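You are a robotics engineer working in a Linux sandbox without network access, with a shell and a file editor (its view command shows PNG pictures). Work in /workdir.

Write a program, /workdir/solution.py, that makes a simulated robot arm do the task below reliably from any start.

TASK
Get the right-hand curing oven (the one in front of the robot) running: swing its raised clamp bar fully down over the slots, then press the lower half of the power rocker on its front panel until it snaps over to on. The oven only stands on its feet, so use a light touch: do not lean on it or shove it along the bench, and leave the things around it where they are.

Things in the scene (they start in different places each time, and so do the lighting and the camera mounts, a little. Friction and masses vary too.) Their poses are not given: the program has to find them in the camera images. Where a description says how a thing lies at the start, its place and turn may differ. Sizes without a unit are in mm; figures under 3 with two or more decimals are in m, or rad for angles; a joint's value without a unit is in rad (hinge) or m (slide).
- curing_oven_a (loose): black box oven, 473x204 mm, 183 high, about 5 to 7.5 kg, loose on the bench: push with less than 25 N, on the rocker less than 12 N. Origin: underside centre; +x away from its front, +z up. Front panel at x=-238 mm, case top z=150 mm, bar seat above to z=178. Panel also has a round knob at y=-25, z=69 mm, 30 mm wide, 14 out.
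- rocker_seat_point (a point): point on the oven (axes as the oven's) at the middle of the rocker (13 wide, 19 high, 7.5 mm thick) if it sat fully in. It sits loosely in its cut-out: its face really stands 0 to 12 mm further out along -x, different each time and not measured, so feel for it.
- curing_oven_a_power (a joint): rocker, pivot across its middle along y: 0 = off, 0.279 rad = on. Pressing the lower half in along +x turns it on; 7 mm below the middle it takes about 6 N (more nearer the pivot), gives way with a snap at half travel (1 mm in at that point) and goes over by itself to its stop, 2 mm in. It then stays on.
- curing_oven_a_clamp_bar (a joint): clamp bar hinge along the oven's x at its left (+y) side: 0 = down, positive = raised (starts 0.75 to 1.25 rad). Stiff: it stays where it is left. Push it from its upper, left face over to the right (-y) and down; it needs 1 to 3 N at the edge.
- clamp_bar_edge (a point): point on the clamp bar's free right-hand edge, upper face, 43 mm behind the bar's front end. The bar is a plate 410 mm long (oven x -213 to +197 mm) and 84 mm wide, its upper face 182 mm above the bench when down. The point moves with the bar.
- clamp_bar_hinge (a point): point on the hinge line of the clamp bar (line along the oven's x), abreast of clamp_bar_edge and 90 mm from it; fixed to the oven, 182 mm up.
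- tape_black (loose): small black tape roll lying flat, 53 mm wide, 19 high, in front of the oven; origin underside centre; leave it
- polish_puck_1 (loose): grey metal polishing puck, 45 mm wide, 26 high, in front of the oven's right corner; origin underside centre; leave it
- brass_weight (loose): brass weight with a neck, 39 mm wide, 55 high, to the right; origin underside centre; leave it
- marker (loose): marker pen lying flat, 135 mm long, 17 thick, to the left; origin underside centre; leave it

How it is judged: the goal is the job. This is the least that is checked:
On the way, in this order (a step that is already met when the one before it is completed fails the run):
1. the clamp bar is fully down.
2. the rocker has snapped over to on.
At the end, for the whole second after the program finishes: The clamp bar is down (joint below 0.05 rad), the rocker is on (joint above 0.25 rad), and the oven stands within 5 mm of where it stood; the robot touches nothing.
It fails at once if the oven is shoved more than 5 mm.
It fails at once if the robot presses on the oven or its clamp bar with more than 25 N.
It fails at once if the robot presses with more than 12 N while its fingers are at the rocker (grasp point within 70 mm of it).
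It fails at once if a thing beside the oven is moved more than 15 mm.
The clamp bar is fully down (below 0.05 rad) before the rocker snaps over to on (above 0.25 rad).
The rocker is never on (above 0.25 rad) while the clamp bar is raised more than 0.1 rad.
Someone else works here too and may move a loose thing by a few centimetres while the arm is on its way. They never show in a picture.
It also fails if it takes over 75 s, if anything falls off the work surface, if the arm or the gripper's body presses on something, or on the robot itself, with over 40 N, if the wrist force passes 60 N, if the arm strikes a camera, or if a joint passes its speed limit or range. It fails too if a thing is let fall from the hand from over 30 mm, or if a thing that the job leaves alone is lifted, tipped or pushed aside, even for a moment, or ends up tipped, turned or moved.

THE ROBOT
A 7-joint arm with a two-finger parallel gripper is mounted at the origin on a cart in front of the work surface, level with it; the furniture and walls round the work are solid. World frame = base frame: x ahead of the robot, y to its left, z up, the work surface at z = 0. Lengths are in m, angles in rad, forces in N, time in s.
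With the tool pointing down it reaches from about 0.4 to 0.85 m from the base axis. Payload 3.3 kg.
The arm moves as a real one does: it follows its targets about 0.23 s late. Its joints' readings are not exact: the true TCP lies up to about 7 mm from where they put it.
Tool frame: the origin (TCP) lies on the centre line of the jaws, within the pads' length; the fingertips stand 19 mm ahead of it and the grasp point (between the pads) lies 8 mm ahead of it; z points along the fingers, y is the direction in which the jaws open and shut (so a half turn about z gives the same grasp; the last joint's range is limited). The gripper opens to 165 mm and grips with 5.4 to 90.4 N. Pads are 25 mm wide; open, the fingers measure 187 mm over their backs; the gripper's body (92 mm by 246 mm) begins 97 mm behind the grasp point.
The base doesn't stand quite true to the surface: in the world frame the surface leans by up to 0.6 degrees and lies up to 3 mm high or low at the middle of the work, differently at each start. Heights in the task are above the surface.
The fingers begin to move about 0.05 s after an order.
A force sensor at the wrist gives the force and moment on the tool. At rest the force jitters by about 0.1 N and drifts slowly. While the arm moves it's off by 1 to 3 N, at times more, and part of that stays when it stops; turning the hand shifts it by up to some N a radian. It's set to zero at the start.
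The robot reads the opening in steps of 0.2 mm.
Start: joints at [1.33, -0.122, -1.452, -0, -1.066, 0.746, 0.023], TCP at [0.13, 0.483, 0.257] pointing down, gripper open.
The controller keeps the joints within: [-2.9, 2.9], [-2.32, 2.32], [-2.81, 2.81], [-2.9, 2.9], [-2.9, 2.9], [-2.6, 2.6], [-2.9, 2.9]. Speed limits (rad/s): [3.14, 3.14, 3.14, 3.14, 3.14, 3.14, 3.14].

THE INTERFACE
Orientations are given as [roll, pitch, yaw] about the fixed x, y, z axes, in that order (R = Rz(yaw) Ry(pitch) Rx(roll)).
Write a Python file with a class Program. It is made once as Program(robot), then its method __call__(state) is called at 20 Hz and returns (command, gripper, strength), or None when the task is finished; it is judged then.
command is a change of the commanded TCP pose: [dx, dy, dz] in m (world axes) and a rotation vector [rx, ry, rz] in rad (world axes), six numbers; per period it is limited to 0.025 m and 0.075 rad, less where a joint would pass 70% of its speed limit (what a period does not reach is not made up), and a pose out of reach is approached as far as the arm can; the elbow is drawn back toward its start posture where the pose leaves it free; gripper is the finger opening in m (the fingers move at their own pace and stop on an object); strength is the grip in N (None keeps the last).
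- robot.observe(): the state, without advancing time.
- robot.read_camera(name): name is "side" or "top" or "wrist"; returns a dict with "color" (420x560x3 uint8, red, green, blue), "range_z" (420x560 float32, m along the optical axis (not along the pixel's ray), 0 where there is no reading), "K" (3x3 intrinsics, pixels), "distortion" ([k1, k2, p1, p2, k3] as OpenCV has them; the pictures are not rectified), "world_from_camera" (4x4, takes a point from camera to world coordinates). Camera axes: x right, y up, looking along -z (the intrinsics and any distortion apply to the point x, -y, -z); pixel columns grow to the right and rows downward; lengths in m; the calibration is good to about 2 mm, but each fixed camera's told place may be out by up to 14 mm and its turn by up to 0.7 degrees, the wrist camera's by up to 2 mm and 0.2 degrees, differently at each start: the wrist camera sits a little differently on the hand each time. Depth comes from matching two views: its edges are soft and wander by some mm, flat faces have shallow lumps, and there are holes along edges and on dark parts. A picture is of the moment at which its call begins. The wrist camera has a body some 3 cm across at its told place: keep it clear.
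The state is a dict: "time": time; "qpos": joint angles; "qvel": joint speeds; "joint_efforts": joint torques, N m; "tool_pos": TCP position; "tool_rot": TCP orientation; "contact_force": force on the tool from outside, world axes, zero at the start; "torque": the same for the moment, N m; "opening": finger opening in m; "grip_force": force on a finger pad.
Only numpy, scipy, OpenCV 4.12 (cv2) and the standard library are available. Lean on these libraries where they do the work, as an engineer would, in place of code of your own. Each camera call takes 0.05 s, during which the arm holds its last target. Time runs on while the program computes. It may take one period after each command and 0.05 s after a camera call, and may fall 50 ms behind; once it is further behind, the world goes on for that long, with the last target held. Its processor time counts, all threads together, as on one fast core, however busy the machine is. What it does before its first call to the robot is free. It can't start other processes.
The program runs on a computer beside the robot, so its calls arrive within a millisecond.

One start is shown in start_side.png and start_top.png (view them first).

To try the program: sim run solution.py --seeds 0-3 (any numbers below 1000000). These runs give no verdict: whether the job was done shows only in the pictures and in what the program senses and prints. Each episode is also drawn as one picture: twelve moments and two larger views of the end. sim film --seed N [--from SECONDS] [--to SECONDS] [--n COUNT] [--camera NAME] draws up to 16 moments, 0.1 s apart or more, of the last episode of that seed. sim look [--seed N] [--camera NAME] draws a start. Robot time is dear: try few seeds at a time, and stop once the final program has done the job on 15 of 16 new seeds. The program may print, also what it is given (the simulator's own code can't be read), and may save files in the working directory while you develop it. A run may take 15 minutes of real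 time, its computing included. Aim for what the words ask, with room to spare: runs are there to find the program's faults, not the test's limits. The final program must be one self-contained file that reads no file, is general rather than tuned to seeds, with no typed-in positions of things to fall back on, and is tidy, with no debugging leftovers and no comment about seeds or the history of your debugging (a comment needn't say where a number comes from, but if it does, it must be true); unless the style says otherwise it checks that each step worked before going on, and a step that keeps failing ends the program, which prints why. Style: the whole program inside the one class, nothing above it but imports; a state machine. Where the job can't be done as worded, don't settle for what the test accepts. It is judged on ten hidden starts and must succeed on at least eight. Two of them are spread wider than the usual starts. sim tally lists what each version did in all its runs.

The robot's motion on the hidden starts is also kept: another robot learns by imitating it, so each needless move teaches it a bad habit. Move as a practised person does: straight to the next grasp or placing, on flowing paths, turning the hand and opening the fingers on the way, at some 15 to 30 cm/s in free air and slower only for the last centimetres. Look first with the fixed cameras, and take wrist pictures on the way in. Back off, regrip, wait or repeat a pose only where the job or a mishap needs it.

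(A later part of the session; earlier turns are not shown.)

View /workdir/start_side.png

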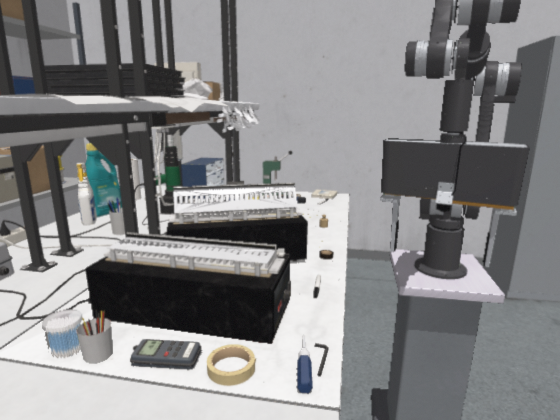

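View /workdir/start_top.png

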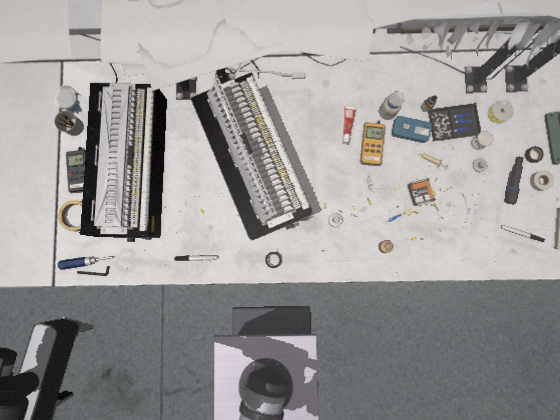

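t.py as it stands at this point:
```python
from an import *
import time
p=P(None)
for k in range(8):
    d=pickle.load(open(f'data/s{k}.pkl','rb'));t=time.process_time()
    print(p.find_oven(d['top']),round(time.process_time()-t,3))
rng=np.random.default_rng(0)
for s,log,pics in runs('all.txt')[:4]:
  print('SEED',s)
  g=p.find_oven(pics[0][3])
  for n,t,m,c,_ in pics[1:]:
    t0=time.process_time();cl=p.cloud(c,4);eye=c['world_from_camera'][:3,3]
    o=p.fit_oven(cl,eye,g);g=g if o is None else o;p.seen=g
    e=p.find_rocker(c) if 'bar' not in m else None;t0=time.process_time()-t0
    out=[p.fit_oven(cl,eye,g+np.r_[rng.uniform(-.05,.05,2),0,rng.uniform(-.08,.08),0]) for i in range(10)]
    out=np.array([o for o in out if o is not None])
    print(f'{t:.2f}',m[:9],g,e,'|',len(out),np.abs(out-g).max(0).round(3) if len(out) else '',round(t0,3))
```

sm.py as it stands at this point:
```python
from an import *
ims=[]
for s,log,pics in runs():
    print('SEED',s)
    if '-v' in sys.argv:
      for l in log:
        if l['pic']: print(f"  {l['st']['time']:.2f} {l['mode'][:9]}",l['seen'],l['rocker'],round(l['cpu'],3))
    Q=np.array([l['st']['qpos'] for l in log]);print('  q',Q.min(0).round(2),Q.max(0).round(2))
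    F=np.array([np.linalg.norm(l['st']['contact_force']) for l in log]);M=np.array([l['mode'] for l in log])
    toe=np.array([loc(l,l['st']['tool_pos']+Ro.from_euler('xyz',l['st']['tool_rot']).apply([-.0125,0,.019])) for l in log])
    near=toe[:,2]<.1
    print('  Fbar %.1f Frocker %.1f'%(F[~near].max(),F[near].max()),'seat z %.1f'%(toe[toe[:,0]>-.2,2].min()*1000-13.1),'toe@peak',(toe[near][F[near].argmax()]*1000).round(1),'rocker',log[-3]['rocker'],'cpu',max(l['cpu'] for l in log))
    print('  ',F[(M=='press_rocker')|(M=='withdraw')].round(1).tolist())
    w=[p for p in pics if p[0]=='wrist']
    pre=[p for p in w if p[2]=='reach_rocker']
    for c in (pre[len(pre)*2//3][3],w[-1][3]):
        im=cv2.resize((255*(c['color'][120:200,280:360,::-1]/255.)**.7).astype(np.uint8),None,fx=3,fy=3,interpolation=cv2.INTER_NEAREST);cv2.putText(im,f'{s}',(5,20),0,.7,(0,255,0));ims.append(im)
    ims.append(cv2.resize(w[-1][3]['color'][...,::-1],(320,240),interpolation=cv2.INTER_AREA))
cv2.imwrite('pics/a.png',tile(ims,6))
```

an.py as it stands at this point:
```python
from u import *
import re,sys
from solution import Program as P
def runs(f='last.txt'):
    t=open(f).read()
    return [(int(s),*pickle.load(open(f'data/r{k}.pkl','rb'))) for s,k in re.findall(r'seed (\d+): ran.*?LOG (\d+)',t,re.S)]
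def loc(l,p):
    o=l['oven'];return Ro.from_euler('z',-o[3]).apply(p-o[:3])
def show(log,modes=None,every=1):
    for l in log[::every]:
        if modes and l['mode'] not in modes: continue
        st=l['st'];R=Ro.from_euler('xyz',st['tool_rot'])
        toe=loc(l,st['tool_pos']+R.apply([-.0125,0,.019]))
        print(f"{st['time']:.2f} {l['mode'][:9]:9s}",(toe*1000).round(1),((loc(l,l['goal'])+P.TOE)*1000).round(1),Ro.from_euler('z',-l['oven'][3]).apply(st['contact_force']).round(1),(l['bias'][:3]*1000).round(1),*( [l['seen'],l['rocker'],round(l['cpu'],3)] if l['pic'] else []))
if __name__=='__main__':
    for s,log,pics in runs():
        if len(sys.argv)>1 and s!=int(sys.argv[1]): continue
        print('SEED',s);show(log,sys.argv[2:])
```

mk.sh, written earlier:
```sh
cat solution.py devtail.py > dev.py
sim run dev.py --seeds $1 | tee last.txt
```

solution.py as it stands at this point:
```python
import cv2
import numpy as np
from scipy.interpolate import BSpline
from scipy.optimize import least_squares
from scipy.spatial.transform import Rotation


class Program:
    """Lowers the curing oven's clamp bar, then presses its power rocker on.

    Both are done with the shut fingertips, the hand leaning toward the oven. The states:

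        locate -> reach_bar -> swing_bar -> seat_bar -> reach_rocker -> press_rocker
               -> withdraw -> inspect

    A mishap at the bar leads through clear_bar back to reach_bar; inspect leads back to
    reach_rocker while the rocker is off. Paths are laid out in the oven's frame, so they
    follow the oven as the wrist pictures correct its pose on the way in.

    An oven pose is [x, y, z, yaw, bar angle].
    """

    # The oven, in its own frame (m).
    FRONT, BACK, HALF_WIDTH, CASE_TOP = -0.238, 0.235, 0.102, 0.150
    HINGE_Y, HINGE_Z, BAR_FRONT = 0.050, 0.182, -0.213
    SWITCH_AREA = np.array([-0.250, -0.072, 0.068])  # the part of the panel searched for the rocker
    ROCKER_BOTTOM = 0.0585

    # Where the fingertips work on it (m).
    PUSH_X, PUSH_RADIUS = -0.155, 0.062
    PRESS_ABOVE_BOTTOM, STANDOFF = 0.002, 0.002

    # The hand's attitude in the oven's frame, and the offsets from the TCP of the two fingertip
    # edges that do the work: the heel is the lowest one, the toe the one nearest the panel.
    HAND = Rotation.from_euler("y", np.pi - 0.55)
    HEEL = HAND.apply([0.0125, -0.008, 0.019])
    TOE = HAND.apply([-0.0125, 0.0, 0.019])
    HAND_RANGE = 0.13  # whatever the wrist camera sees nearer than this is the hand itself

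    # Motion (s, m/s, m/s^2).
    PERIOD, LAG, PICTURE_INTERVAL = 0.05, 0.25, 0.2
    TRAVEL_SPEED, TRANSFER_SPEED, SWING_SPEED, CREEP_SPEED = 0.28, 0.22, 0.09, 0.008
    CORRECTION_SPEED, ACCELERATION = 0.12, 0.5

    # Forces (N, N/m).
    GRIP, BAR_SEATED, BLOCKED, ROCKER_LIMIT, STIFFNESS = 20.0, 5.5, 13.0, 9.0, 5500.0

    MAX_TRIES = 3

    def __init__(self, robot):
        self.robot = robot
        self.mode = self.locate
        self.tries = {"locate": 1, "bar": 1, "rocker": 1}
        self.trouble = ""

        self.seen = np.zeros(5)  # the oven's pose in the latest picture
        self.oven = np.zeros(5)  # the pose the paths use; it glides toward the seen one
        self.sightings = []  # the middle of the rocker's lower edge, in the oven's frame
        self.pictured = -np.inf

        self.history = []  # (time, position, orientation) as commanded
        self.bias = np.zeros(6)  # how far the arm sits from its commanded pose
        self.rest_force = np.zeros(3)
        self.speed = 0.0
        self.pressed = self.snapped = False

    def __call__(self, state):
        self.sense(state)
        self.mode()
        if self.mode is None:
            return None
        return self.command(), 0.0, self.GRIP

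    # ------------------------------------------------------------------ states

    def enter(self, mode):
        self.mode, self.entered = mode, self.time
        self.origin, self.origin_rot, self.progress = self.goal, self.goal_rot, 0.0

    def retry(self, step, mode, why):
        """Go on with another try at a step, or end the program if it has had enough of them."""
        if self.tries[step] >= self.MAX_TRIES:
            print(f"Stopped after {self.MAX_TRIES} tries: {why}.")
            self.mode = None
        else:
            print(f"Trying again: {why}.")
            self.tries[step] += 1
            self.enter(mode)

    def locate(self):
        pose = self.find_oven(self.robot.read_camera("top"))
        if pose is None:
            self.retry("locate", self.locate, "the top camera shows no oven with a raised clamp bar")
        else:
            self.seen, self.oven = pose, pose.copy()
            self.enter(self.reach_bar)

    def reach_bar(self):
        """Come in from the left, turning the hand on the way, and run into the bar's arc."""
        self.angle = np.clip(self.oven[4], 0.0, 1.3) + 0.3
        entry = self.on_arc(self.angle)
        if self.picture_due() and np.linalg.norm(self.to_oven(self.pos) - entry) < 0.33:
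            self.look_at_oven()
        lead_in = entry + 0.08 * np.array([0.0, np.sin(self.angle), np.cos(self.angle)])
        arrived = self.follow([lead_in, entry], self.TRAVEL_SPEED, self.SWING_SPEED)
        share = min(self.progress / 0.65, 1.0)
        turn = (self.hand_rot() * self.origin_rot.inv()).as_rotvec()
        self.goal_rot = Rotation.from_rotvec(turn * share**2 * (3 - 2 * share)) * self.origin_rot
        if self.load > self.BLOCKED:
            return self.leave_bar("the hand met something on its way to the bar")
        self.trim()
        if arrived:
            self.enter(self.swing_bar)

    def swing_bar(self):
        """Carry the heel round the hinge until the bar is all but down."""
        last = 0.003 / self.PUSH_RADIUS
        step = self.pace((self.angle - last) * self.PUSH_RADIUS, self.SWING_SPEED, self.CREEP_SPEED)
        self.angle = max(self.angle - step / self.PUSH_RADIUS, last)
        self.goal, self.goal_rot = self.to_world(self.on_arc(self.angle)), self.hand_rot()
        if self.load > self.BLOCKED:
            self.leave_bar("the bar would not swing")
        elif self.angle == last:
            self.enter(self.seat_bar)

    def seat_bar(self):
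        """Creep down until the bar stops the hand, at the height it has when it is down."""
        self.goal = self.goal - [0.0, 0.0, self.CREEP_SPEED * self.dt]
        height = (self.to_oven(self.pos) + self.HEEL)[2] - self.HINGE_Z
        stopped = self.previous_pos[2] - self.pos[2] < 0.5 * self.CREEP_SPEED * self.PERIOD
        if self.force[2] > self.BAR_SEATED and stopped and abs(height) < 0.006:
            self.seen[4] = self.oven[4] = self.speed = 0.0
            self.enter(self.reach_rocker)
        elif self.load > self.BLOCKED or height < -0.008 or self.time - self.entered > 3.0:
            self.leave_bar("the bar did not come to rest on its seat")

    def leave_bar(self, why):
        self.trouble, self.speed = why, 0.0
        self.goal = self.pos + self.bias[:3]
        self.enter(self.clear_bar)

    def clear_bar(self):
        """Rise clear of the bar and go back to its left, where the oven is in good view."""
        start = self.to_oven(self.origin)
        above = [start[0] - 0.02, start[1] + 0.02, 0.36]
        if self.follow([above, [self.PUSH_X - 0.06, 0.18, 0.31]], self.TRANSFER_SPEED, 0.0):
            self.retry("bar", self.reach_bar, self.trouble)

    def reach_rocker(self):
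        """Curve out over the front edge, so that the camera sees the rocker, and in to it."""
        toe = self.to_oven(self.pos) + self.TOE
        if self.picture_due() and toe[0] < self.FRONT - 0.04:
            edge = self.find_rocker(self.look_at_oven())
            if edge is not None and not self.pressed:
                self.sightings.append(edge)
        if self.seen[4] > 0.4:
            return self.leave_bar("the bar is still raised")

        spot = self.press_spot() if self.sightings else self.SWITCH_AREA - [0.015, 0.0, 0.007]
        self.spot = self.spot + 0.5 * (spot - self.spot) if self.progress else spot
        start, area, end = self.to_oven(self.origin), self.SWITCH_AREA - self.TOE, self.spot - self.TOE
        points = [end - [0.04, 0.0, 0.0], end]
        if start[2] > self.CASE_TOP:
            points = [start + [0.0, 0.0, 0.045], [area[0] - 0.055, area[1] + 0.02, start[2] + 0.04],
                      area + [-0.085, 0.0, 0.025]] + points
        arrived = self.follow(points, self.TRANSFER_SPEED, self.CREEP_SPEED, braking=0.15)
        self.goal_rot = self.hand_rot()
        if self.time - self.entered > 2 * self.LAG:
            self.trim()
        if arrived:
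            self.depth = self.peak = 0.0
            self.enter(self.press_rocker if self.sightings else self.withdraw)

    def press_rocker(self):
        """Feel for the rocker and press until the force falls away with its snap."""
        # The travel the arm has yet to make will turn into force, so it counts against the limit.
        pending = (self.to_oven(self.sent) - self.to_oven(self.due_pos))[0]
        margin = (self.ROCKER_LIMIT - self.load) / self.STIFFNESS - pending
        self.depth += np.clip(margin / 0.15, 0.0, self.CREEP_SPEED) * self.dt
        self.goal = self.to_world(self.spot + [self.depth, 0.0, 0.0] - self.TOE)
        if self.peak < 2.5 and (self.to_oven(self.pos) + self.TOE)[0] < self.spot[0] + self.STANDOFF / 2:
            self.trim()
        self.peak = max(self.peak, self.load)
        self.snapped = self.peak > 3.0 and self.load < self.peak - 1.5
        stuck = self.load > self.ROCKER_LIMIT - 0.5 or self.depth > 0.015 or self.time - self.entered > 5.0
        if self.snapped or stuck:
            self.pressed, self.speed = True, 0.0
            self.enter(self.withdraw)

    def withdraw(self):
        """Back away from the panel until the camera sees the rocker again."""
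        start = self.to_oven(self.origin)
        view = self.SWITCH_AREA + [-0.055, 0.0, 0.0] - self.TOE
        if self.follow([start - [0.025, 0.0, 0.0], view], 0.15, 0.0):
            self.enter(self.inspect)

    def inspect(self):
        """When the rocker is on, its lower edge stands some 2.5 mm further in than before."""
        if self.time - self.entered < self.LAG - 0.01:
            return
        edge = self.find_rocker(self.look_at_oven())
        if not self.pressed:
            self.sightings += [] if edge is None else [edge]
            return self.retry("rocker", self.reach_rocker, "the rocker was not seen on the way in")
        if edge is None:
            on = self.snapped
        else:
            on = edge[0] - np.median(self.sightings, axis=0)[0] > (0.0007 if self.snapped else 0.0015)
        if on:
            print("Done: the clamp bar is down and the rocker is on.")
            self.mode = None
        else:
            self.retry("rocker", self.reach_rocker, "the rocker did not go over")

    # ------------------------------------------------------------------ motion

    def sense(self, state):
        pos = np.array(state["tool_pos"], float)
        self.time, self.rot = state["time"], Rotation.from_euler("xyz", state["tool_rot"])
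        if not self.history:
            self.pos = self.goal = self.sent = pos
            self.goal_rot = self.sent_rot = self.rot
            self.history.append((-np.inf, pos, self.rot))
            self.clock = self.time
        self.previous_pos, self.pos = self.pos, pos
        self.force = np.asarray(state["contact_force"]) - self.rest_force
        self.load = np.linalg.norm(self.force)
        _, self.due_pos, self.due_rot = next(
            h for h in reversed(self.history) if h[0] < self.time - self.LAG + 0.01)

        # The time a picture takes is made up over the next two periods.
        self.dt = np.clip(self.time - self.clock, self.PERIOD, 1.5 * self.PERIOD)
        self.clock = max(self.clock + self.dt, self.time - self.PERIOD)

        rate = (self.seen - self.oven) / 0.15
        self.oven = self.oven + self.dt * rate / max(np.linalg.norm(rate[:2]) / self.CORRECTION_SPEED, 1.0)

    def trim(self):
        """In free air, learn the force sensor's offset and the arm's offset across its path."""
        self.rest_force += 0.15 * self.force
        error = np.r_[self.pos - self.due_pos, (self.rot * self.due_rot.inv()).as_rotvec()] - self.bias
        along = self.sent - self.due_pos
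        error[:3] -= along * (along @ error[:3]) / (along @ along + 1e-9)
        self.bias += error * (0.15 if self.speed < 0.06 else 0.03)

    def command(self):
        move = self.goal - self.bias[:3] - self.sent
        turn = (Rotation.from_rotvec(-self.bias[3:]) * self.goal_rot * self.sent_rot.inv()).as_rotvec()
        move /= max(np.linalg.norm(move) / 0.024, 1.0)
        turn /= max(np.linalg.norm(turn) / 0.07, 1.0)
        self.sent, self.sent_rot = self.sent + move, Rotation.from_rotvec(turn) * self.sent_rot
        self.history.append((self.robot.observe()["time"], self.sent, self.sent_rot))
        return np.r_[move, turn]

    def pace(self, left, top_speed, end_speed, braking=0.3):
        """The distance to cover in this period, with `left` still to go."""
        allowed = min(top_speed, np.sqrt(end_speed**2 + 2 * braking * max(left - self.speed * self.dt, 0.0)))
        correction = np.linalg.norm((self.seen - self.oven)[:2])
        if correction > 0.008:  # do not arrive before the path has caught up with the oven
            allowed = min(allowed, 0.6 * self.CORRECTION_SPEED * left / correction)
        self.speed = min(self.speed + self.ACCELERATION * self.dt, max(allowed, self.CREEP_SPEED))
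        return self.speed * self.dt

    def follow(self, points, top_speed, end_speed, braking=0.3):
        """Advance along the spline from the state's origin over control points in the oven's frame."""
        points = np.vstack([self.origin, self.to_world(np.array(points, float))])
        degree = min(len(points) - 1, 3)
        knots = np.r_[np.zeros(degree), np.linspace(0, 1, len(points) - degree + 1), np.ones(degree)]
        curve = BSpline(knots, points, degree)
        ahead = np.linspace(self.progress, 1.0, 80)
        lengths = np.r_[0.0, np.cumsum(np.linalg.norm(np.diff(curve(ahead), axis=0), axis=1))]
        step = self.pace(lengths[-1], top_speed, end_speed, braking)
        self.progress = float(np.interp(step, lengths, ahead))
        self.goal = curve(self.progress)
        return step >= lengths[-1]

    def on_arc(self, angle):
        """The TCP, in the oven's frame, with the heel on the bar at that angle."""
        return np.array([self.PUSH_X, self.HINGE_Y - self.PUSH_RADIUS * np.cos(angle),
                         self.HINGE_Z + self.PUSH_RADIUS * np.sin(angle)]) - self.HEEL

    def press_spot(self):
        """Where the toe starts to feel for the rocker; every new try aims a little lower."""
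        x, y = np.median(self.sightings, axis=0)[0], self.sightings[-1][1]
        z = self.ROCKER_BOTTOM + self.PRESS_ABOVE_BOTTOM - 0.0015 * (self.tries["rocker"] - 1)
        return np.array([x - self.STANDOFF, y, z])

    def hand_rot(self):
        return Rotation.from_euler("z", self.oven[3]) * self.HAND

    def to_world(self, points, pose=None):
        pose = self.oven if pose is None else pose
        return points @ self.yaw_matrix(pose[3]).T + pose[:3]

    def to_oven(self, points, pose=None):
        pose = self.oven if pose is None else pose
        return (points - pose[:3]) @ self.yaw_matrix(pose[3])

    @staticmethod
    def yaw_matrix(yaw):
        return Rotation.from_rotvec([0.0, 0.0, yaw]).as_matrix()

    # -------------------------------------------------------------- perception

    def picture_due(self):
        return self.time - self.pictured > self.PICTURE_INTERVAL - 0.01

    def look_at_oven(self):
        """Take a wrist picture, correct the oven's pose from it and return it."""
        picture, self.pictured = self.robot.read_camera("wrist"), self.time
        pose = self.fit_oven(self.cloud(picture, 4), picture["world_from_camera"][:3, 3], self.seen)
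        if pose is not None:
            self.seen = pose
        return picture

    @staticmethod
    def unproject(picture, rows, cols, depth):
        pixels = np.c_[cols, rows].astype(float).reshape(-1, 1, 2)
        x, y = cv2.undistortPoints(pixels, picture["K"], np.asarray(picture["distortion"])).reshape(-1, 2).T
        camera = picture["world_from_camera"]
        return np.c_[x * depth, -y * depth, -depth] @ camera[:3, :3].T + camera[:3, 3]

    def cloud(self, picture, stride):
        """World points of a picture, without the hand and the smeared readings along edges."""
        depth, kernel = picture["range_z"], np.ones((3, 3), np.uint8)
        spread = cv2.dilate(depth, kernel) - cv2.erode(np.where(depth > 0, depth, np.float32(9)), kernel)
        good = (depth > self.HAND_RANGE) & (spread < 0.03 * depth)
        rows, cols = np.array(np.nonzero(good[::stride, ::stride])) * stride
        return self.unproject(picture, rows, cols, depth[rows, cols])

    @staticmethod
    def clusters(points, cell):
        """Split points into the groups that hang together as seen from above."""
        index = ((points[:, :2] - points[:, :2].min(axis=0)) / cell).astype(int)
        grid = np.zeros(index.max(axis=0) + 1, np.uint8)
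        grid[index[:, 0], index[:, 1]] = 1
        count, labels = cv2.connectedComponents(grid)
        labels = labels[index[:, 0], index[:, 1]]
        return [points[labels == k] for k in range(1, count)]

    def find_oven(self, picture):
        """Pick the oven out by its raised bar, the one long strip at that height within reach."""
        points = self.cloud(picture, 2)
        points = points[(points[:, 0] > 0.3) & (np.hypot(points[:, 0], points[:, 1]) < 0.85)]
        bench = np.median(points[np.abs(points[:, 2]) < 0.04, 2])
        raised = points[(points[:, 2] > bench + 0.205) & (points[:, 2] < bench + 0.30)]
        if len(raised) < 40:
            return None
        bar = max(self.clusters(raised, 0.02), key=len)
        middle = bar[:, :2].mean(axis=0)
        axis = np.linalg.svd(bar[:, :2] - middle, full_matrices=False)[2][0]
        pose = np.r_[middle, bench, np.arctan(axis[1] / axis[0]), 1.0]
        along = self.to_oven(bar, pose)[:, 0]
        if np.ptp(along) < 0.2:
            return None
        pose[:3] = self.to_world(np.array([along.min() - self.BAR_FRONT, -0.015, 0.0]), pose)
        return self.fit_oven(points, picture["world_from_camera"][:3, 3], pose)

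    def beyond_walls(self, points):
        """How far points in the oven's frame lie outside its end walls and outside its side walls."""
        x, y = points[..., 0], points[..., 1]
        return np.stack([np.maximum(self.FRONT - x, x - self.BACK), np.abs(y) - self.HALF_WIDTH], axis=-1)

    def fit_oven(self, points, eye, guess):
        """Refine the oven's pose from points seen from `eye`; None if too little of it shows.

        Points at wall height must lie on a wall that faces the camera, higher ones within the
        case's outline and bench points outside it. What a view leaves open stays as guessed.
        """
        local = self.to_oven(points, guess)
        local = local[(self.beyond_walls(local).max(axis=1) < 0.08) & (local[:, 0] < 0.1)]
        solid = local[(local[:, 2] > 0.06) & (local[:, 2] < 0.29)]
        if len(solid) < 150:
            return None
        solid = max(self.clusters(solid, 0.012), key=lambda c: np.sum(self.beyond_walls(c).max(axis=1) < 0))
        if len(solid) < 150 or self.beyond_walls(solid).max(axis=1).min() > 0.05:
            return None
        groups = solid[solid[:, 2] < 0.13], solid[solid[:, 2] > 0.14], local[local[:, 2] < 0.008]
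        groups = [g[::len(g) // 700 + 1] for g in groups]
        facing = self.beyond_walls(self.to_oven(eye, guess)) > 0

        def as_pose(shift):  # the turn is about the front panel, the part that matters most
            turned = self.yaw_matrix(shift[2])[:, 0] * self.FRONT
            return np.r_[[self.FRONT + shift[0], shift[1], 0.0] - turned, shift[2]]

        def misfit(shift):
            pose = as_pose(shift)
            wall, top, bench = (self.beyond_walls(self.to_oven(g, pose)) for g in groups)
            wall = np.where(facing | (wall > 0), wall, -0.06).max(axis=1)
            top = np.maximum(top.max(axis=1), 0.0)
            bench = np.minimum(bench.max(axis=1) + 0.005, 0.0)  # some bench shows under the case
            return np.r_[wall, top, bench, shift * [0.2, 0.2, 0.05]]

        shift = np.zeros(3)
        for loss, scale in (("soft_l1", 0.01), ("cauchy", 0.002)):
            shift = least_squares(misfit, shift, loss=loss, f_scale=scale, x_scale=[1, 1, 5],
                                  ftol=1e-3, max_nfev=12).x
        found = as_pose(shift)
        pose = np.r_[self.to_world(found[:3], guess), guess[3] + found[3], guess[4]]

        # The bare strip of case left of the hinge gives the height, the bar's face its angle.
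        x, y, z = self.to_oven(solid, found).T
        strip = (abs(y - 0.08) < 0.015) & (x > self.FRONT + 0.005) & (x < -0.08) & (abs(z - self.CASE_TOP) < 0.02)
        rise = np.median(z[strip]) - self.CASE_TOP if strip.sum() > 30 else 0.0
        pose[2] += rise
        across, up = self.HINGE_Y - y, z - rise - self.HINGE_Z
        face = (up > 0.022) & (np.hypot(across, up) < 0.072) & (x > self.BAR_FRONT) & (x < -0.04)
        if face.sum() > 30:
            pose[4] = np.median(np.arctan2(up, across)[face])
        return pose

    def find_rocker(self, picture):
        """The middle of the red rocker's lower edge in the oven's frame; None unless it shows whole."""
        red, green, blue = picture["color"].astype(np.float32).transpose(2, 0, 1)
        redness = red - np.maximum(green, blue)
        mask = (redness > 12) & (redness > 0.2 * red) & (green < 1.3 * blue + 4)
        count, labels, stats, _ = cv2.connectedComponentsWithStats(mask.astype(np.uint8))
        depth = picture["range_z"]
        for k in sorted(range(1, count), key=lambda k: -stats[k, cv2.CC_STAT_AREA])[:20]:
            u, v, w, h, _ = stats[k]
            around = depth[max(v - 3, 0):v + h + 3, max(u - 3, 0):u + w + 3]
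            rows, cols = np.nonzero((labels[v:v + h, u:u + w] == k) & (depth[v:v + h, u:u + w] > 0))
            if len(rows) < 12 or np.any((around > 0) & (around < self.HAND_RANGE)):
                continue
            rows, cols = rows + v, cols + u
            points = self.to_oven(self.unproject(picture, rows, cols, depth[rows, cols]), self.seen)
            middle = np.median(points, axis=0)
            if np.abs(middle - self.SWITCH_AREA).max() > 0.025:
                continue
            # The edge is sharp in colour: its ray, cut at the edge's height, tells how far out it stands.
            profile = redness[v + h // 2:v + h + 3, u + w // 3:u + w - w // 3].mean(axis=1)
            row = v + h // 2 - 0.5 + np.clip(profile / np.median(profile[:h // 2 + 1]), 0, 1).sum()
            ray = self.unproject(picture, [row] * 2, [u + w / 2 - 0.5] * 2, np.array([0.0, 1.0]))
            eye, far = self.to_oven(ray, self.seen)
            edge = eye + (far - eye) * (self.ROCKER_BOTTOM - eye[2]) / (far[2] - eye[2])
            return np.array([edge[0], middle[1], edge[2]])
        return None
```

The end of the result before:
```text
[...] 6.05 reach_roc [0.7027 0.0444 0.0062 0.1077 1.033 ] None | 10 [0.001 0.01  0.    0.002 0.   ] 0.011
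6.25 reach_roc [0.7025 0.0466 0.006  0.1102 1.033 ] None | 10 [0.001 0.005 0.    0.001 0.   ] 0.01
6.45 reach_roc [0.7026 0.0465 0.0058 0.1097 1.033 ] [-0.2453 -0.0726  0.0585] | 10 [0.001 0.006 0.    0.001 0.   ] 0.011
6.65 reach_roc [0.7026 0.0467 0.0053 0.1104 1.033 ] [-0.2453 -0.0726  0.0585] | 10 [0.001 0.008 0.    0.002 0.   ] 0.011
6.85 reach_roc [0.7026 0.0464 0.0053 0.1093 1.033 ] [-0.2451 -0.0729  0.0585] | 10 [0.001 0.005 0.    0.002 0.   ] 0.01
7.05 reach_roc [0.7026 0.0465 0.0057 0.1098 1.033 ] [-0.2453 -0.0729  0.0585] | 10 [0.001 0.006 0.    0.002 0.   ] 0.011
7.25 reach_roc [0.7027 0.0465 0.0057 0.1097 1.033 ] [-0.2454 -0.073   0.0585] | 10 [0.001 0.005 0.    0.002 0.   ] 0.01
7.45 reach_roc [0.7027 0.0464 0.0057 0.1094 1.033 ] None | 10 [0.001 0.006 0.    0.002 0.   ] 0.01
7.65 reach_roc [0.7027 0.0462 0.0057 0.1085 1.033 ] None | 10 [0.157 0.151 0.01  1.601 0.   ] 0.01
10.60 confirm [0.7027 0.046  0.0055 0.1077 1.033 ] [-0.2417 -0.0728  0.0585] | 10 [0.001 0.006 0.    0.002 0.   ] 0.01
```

```bash
cd /workdir; python3 - <<'E'
s=open('solution.py').read()
s=s.replace("""        solid = max(self.clusters(solid, 0.012), key=lambda c: np.sum(self.beyond_walls(c).max(axis=1) < 0))
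        if len(solid) < 150 or self.beyond_walls(solid).max(axis=1).min() > 0.05:
            return None
""","""        solid = max(self.clusters(solid, 0.012), key=self.closeness)
""")
s=s.replace("""    def fit_oven(""","""    def closeness(self, points):
        \"\"\"A count of points in the oven's frame in which those outside its outline weigh less.\"\"\"
        return np.exp(-np.maximum(self.beyond_walls(points).max(axis=1), 0.0) / 0.02).sum()

    def fit_oven(""")
s=s.replace("""        found = as_pose(shift)
""","""        if np.hypot(*shift[:2]) > 0.1 or abs(shift[2]) > 0.3:
            return None
        found = as_pose(shift)
""")
s=s.replace("""        self.trouble, self.speed = why, 0.0
        self.goal = self.pos + self.bias[:3]
""","""        self.trouble, self.goal, self.speed = why, self.pos, 0.0
""")
open('solution.py','w').write(s)
E
OMP_NUM_THREADS=1 OPENBLAS_NUM_THREADS=1 python3 t.py | grep -A3 SEED; sh mk.sh 20-25 | grep -v drawn; cp last.txt b2.txt; python3 sm.py
```

View /workdir/pics/a.png

```text
SEED 3
1.75 reach_bar [ 0.6694 -0.0805 -0.0026 -0.0029  0.8902] None | 9 [0. 0. 0. 0. 0.] 0.008
1.95 reach_bar [ 0.669  -0.0801 -0.002  -0.004   0.8902] None | 10 [0. 0. 0. 0. 0.] 0.007
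2.15 reach_bar [ 0.669  -0.0801 -0.0016 -0.0049  0.9245] None | 10 [0.    0.    0.    0.    0.001] 0.007
--
SEED 10
1.60 reach_bar [ 0.7113 -0.0242  0.0011 -0.0876  0.9638] None | 10 [0. 0. 0. 0. 0.] 0.009
1.80 reach_bar [ 0.7118 -0.0237  0.0008 -0.0847  0.9638] None | 10 [0.    0.    0.    0.001 0.   ] 0.009
2.00 reach_bar [ 0.7126 -0.0235  0.0013 -0.086   1.1984] None | 10 [0.    0.    0.    0.    0.001] 0.008
--
SEED 11
1.35 reach_bar [ 0.6778  0.0507 -0.0035  0.1416  0.9048] None | 10 [0.    0.    0.    0.001 0.   ] 0.008
1.55 reach_bar [ 0.677   0.0508 -0.0032  0.1415  0.9048] None | 9 [0. 0. 0. 0. 0.] 0.008
1.75 reach_bar [ 0.6767  0.0511 -0.0029  0.1416  1.0031] None | 10 [0.006 0.001 0.    0.001 0.004] 0.008
--
SEED 12
1.45 reach_bar [0.7008 0.0469 0.0018 0.1049 0.9756] None | 10 [0. 0. 0. 0. 0.] 0.008
1.65 reach_bar [0.701  0.0474 0.0024 0.107  0.9756] None | 10 [0.    0.    0.    0.001 0.   ] 0.008
1.85 reach_bar [0.7012 0.0474 0.003  0.1079 1.1314] None | 10 [0.    0.    0.    0.    0.001] 0.008
seed 20: ran (11.55 s)
  peaks (forces smoothed over 0.04 s; joint_speed as a share of its limit): {'wrist_N': 10.36, 'joint_speed': 0.3}
  printed:
    0.00 reach_bar; 2.85 swing_bar; 4.00 seat_bar; 4.85 reach_rocker; 7.65 press_rocker; 8.90 withdraw; 9.85 inspect; [in 3.9 snap 1 peak 5.3 n 4] Done: the clamp bar is down and the rocker is on.
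    10.10 end; 
    LOG 221650373
seed 21: ran (10.85 s)
  peaks (forces smoothed over 0.04 s; joint_speed as a share of its limit): {'wrist_N': 9.28, 'joint_speed': 0.3}
  printed:
    0.00 reach_bar; 2.80 swing_bar; 4.05 seat_bar; 4.75 reach_rocker; 7.50 press_rocker; 8.30 withdraw; 9.15 inspect; [in 2.1 snap 1 peak 5.0 n 4] Done: the clamp bar is down and the rocker is on.
    9.40 end; 
    LOG 221649828
seed 22: ran (11.4 s)
  peaks (forces smoothed over 0.04 s; joint_speed as a share of its limit): {'wrist_N': 12.67, 'joint_speed': 0.29}
  printed:
    0.00 reach_bar; 2.85 swing_bar; 4.05 seat_bar; 4.65 reach_rocker; 7.40 press_rocker; 8.80 withdraw; 9.70 inspect; [in 2.3 snap 1 peak 4.9 n 4] Done: the clamp bar is down and the rocker is on.
    9.95 end; 
    LOG 221652909
seed 23: ran (11.7 s)
  peaks (forces smoothed over 0.04 s; joint_speed as a share of its limit): {'wrist_N': 9.24, 'joint_speed': 0.27}
  printed:
    0.00 reach_bar; 2.80 swing_bar; 4.00 seat_bar; 4.75 reach_rocker; 7.50 press_rocker; 9.10 withdraw; 10.00 inspect; [in 2.5 snap 1 peak 5.7 n 4] Done: the clamp bar is down and the rocker is on.
    10.25 end; 
    LOG 221651533
seed 24: ran (11.3 s)
  peaks (forces smoothed over 0.04 s; joint_speed as a share of its limit): {'wrist_N': 11.41, 'joint_speed': 0.27}
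  printed:
    0.00 reach_bar; 2.95 swing_bar; 4.15 seat_bar; 4.95 reach_rocker; 7.70 press_rocker; 8.70 withdraw; 9.60 inspect; [in 2.4 snap 1 peak 6.3 n 3] Done: the clamp bar is down and the rocker is on.
    9.85 end; 
    LOG 221667674
seed 25: ran (11.7 s)
  peaks (forces smoothed over 0.04 s; joint_speed as a share of its limit): {'wrist_N': 12.09, 'joint_speed': 0.28}
  printed:
    0.00 reach_bar; 3.10 swing_bar; 4.10 seat_bar; 4.85 reach_rocker; 7.65 press_rocker; 9.05 withdraw; 10.00 inspect; [in 3.5 snap 1 peak 5.1 n 4] Done: the clamp bar is down and the rocker is on.
    10.25 end; 
    LOG 221668097
6 run
SEED 20
  q [-0.76 -1.3  -2.49 -0.3  -1.33  0.07 -0.61] [ 1.33 -0.12 -1.45  0.33 -0.98  0.74  0.56]
  Fbar 10.6 Frocker 4.5 seat z 182.8 toe@peak [-241.9  -73.2   60.3] rocker [-0.2433 -0.0734  0.0585] cpu 0.03178586
   [2.4, 1.9, 1.8, 1.7, 1.4, 1.5, 1.4, 1.3, 1.6, 1.6, 1.7, 1.8, 1.7, 1.6, 1.6, 1.5, 1.8, 1.4, 1.4, 1.9, 2.7, 3.8, 4.5, 3.9, 3.0, 1.7, 0.7, 1.1, 1.4, 1.9, 2.0, 2.7, 2.7, 3.0, 2.4, 2.4, 1.6, 1.2, 2.9, 1.7, 1.9, 1.8, 2.8, 1.8]
SEED 21
  q [-0.89 -1.2  -2.47 -0.26 -1.28  0.12 -0.81] [ 1.33 -0.12 -1.45  0.42 -0.97  0.74  0.48]
  Fbar 9.7 Frocker 4.8 seat z 183.6 toe@peak [-254.6  -77.3   60.6] rocker [-0.2542 -0.077   0.0585] cpu 0.033914040000000034
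   [0.9, 1.0, 0.7, 0.9, 0.7, 0.8, 0.7, 0.8, 0.6, 0.3, 0.5, 1.5, 2.5, 3.6, 4.8, 4.1, 2.9, 2.1, 1.1, 1.3, 1.4, 0.7, 1.3, 2.1, 2.3, 1.8, 1.2, 0.9, 1.3, 0.8, 1.2, 1.0, 2.0]
SEED 22
  q [-1.04 -0.87 -2.36 -0.09 -1.16  0.21 -1.22] [ 1.33 -0.12 -1.45  0.52 -0.95  0.74  0.1 ]
  Fbar 12.9 Frocker 4.8 seat z 184.9 toe@peak [-253.3  -76.    60.2] rocker [-0.2544 -0.075   0.0585] cpu 0.030234050000000012
   [1.0, 0.7, 0.7, 0.9, 0.7, 1.1, 0.8, 1.1, 1.0, 0.6, 0.5, 0.9, 0.9, 0.9, 0.6, 0.9, 1.2, 1.4, 1.2, 1.6, 2.1, 2.3, 2.6, 3.9, 4.8, 4.4, 3.9, 3.6, 2.9, 2.9, 2.7, 0.6, 1.4, 1.5, 0.7, 3.1, 2.7, 2.8, 1.7, 0.8, 0.8, 1.5, 2.5, 0.9, 0.6, 0.5]
SEED 23
  q [ 0.01 -1.19 -2.47 -0.35 -1.25  0.04 -0.07] [ 1.33 -0.12 -1.45  0.   -0.93  0.74  0.71]
  Fbar 10.9 Frocker 6.7 seat z 182.3 toe@peak [-250.7  -74.6   60.3] rocker [-0.2533 -0.0745  0.0585] cpu 0.03204139
   [1.4, 2.0, 2.2, 1.9, 2.0, 1.9, 2.2, 2.5, 2.6, 1.9, 2.0, 2.1, 2.1, 2.5, 2.0, 2.1, 2.2, 2.2, 2.2, 2.2, 1.9, 2.1, 2.3, 1.9, 2.6, 3.4, 4.3, 5.2, 6.1, 6.7, 6.2, 5.4, 4.5, 3.1, 2.5, 1.8, 3.0, 2.4, 2.7, 2.6, 2.8, 2.5, 1.4, 1.8, 1.5, 1.9, 2.4, 2.2, 3.2, 2.9]
SEED 24
  q [-0.86 -1.06 -2.42 -0.23 -1.19  0.12 -0.79] [ 1.33 -0.12 -1.45  0.39 -0.93  0.74  0.4 ]
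  Fbar 11.8 Frocker 6.1 seat z 182.7 toe@peak [-250.3  -73.    60.6] rocker [-0.25   -0.0728  0.0585] cpu 0.02292767000000001
   [0.8, 1.2, 1.2, 0.6, 0.6, 0.8, 0.9, 0.8, 0.9, 0.8, 1.0, 0.4, 0.7, 1.4, 2.5, 3.5, 4.9, 6.1, 6.0, 5.1, 3.5, 1.9, 1.5, 1.0, 1.8, 2.8, 2.0, 1.2, 2.5, 2.3, 1.5, 1.6, 1.2, 1.7, 0.8, 1.0, 1.0, 1.2]
SEED 25
  q [-1.08 -0.79 -2.31 -0.07 -1.19  0.2  -1.19] [ 1.33 -0.12 -1.45  0.51 -0.92  0.74  0.02]
  Fbar 12.4 Frocker 5.2 seat z 182.5 toe@peak [-243.5  -73.8   60.2] rocker [-0.2449 -0.0734  0.0585] cpu 0.022439629999999988
   [1.1, 0.8, 0.1, 0.6, 0.4, 0.4, 0.2, 0.6, 0.5, 0.7, 0.3, 0.4, 0.3, 0.7, 0.5, 0.5, 0.5, 0.5, 0.6, 0.9, 1.3, 1.7, 2.5, 3.3, 3.7, 4.8, 5.2, 4.5, 3.5, 2.2, 1.9, 1.2, 0.5, 1.6, 3.2, 1.7, 1.4, 1.5, 3.1, 1.2, 1.0, 1.0, 1.5, 2.8, 1.1, 1.0, 0.6]
```

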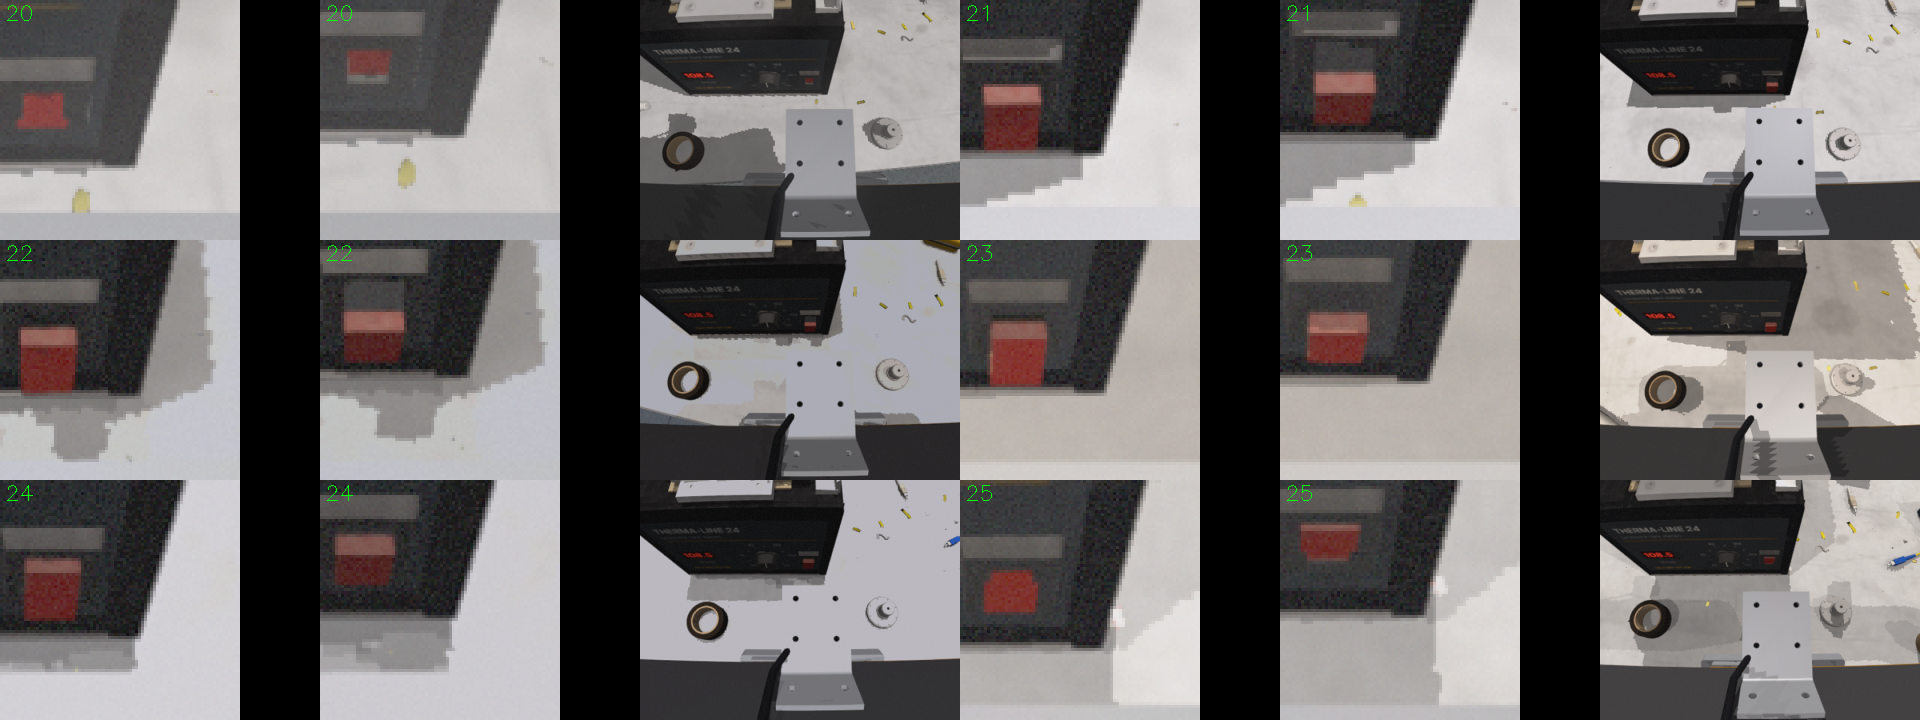

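```bash
cd /workdir; cat > df.py <<'E'
from an import *
ims=[];p=P(None)
for s,log,pics in runs():
    a=pics[0][3]['color'];b=log[-1]['top']['color']
    ga,gb=[cv2.cvtColor(x,cv2.COLOR_RGB2GRAY) for x in (a,b)]
    im=np.dstack([ga,ga,gb])[50:310,150:430];im=cv2.resize(im,None,fx=1.7,fy=1.7,interpolation=cv2.INTER_CUBIC);cv2.putText(im,str(s),(5,25),0,.8,(0,255,0),2);ims.append(im)
    S=np.array([l['seen'] for l in log if l['pic']]);fr=S[:,:2]-.238*np.c_[np.cos(S[:,3]),np.sin(S[:,3])]
    print(s,'front top->wrist',((fr[1]-fr[0])*1e3).round(1),'first wrist->last',((fr[-1]-fr[1])*1e3).round(1),'across press',((fr[-1]-fr[-2])*1e3).round(1),'yaw',S[-1,3].round(2),'front',fr[-1].round(3))
cv2.imwrite('pics/a.png',tile(ims,4 if len(ims)>6 else 3))
im=np.full((600,1400,3),255,np.uint8)
for s,log,pics in runs()[:3]:
    T=np.array([l['st']['time'] for l in log]);X=np.array([l['st']['tool_pos'] for l in log]);v=np.linalg.norm(np.diff(X,axis=0),axis=1)/np.diff(T)
    cv2.polylines(im,[np.c_[T[1:]*120,580-v*1600].astype(np.int32)],False,[(255,0,0),(0,150,0),(0,0,255)][s%3])
for v in (0,.1,.2,.3):cv2.line(im,(0,int(580-v*1600)),(1400,int(580-v*1600)),(180,180,180))
cv2.imwrite('pics/b.png',im)
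E
python3 df.py
```

View /workdir/pics/a.png

View /workdir/pics/b.png

```text
20 front top->wrist [ 1.1 10.3] first wrist->last [ 1.2 -0.1] across press [-0.1  0.3] yaw -0.07 front [ 0.428 -0.035]
21 front top->wrist [-15.9 -20.1] first wrist->last [0.2 2.7] across press [-0.1 -0.3] yaw 0.0 front [ 0.434 -0.038]
22 front top->wrist [ 6.5 -1.6] first wrist->last [-2.8 -0.4] across press [-0.2 -0. ] yaw 0.2 front [ 0.445 -0.066]
23 front top->wrist [-4.4 -1.1] first wrist->last [2.2 2.5] across press [-0.1  0. ] yaw -0.1 front [0.476 0.036]
24 front top->wrist [  9.9 -17.7] first wrist->last [ 2.2 -2.7] across press [-0.1  0. ] yaw -0.05 front [ 0.46  -0.083]
25 front top->wrist [19.1 12.1] first wrist->last [-0.2 -1.9] across press [-0.2 -0. ] yaw 0.08 front [ 0.457 -0.131]
```

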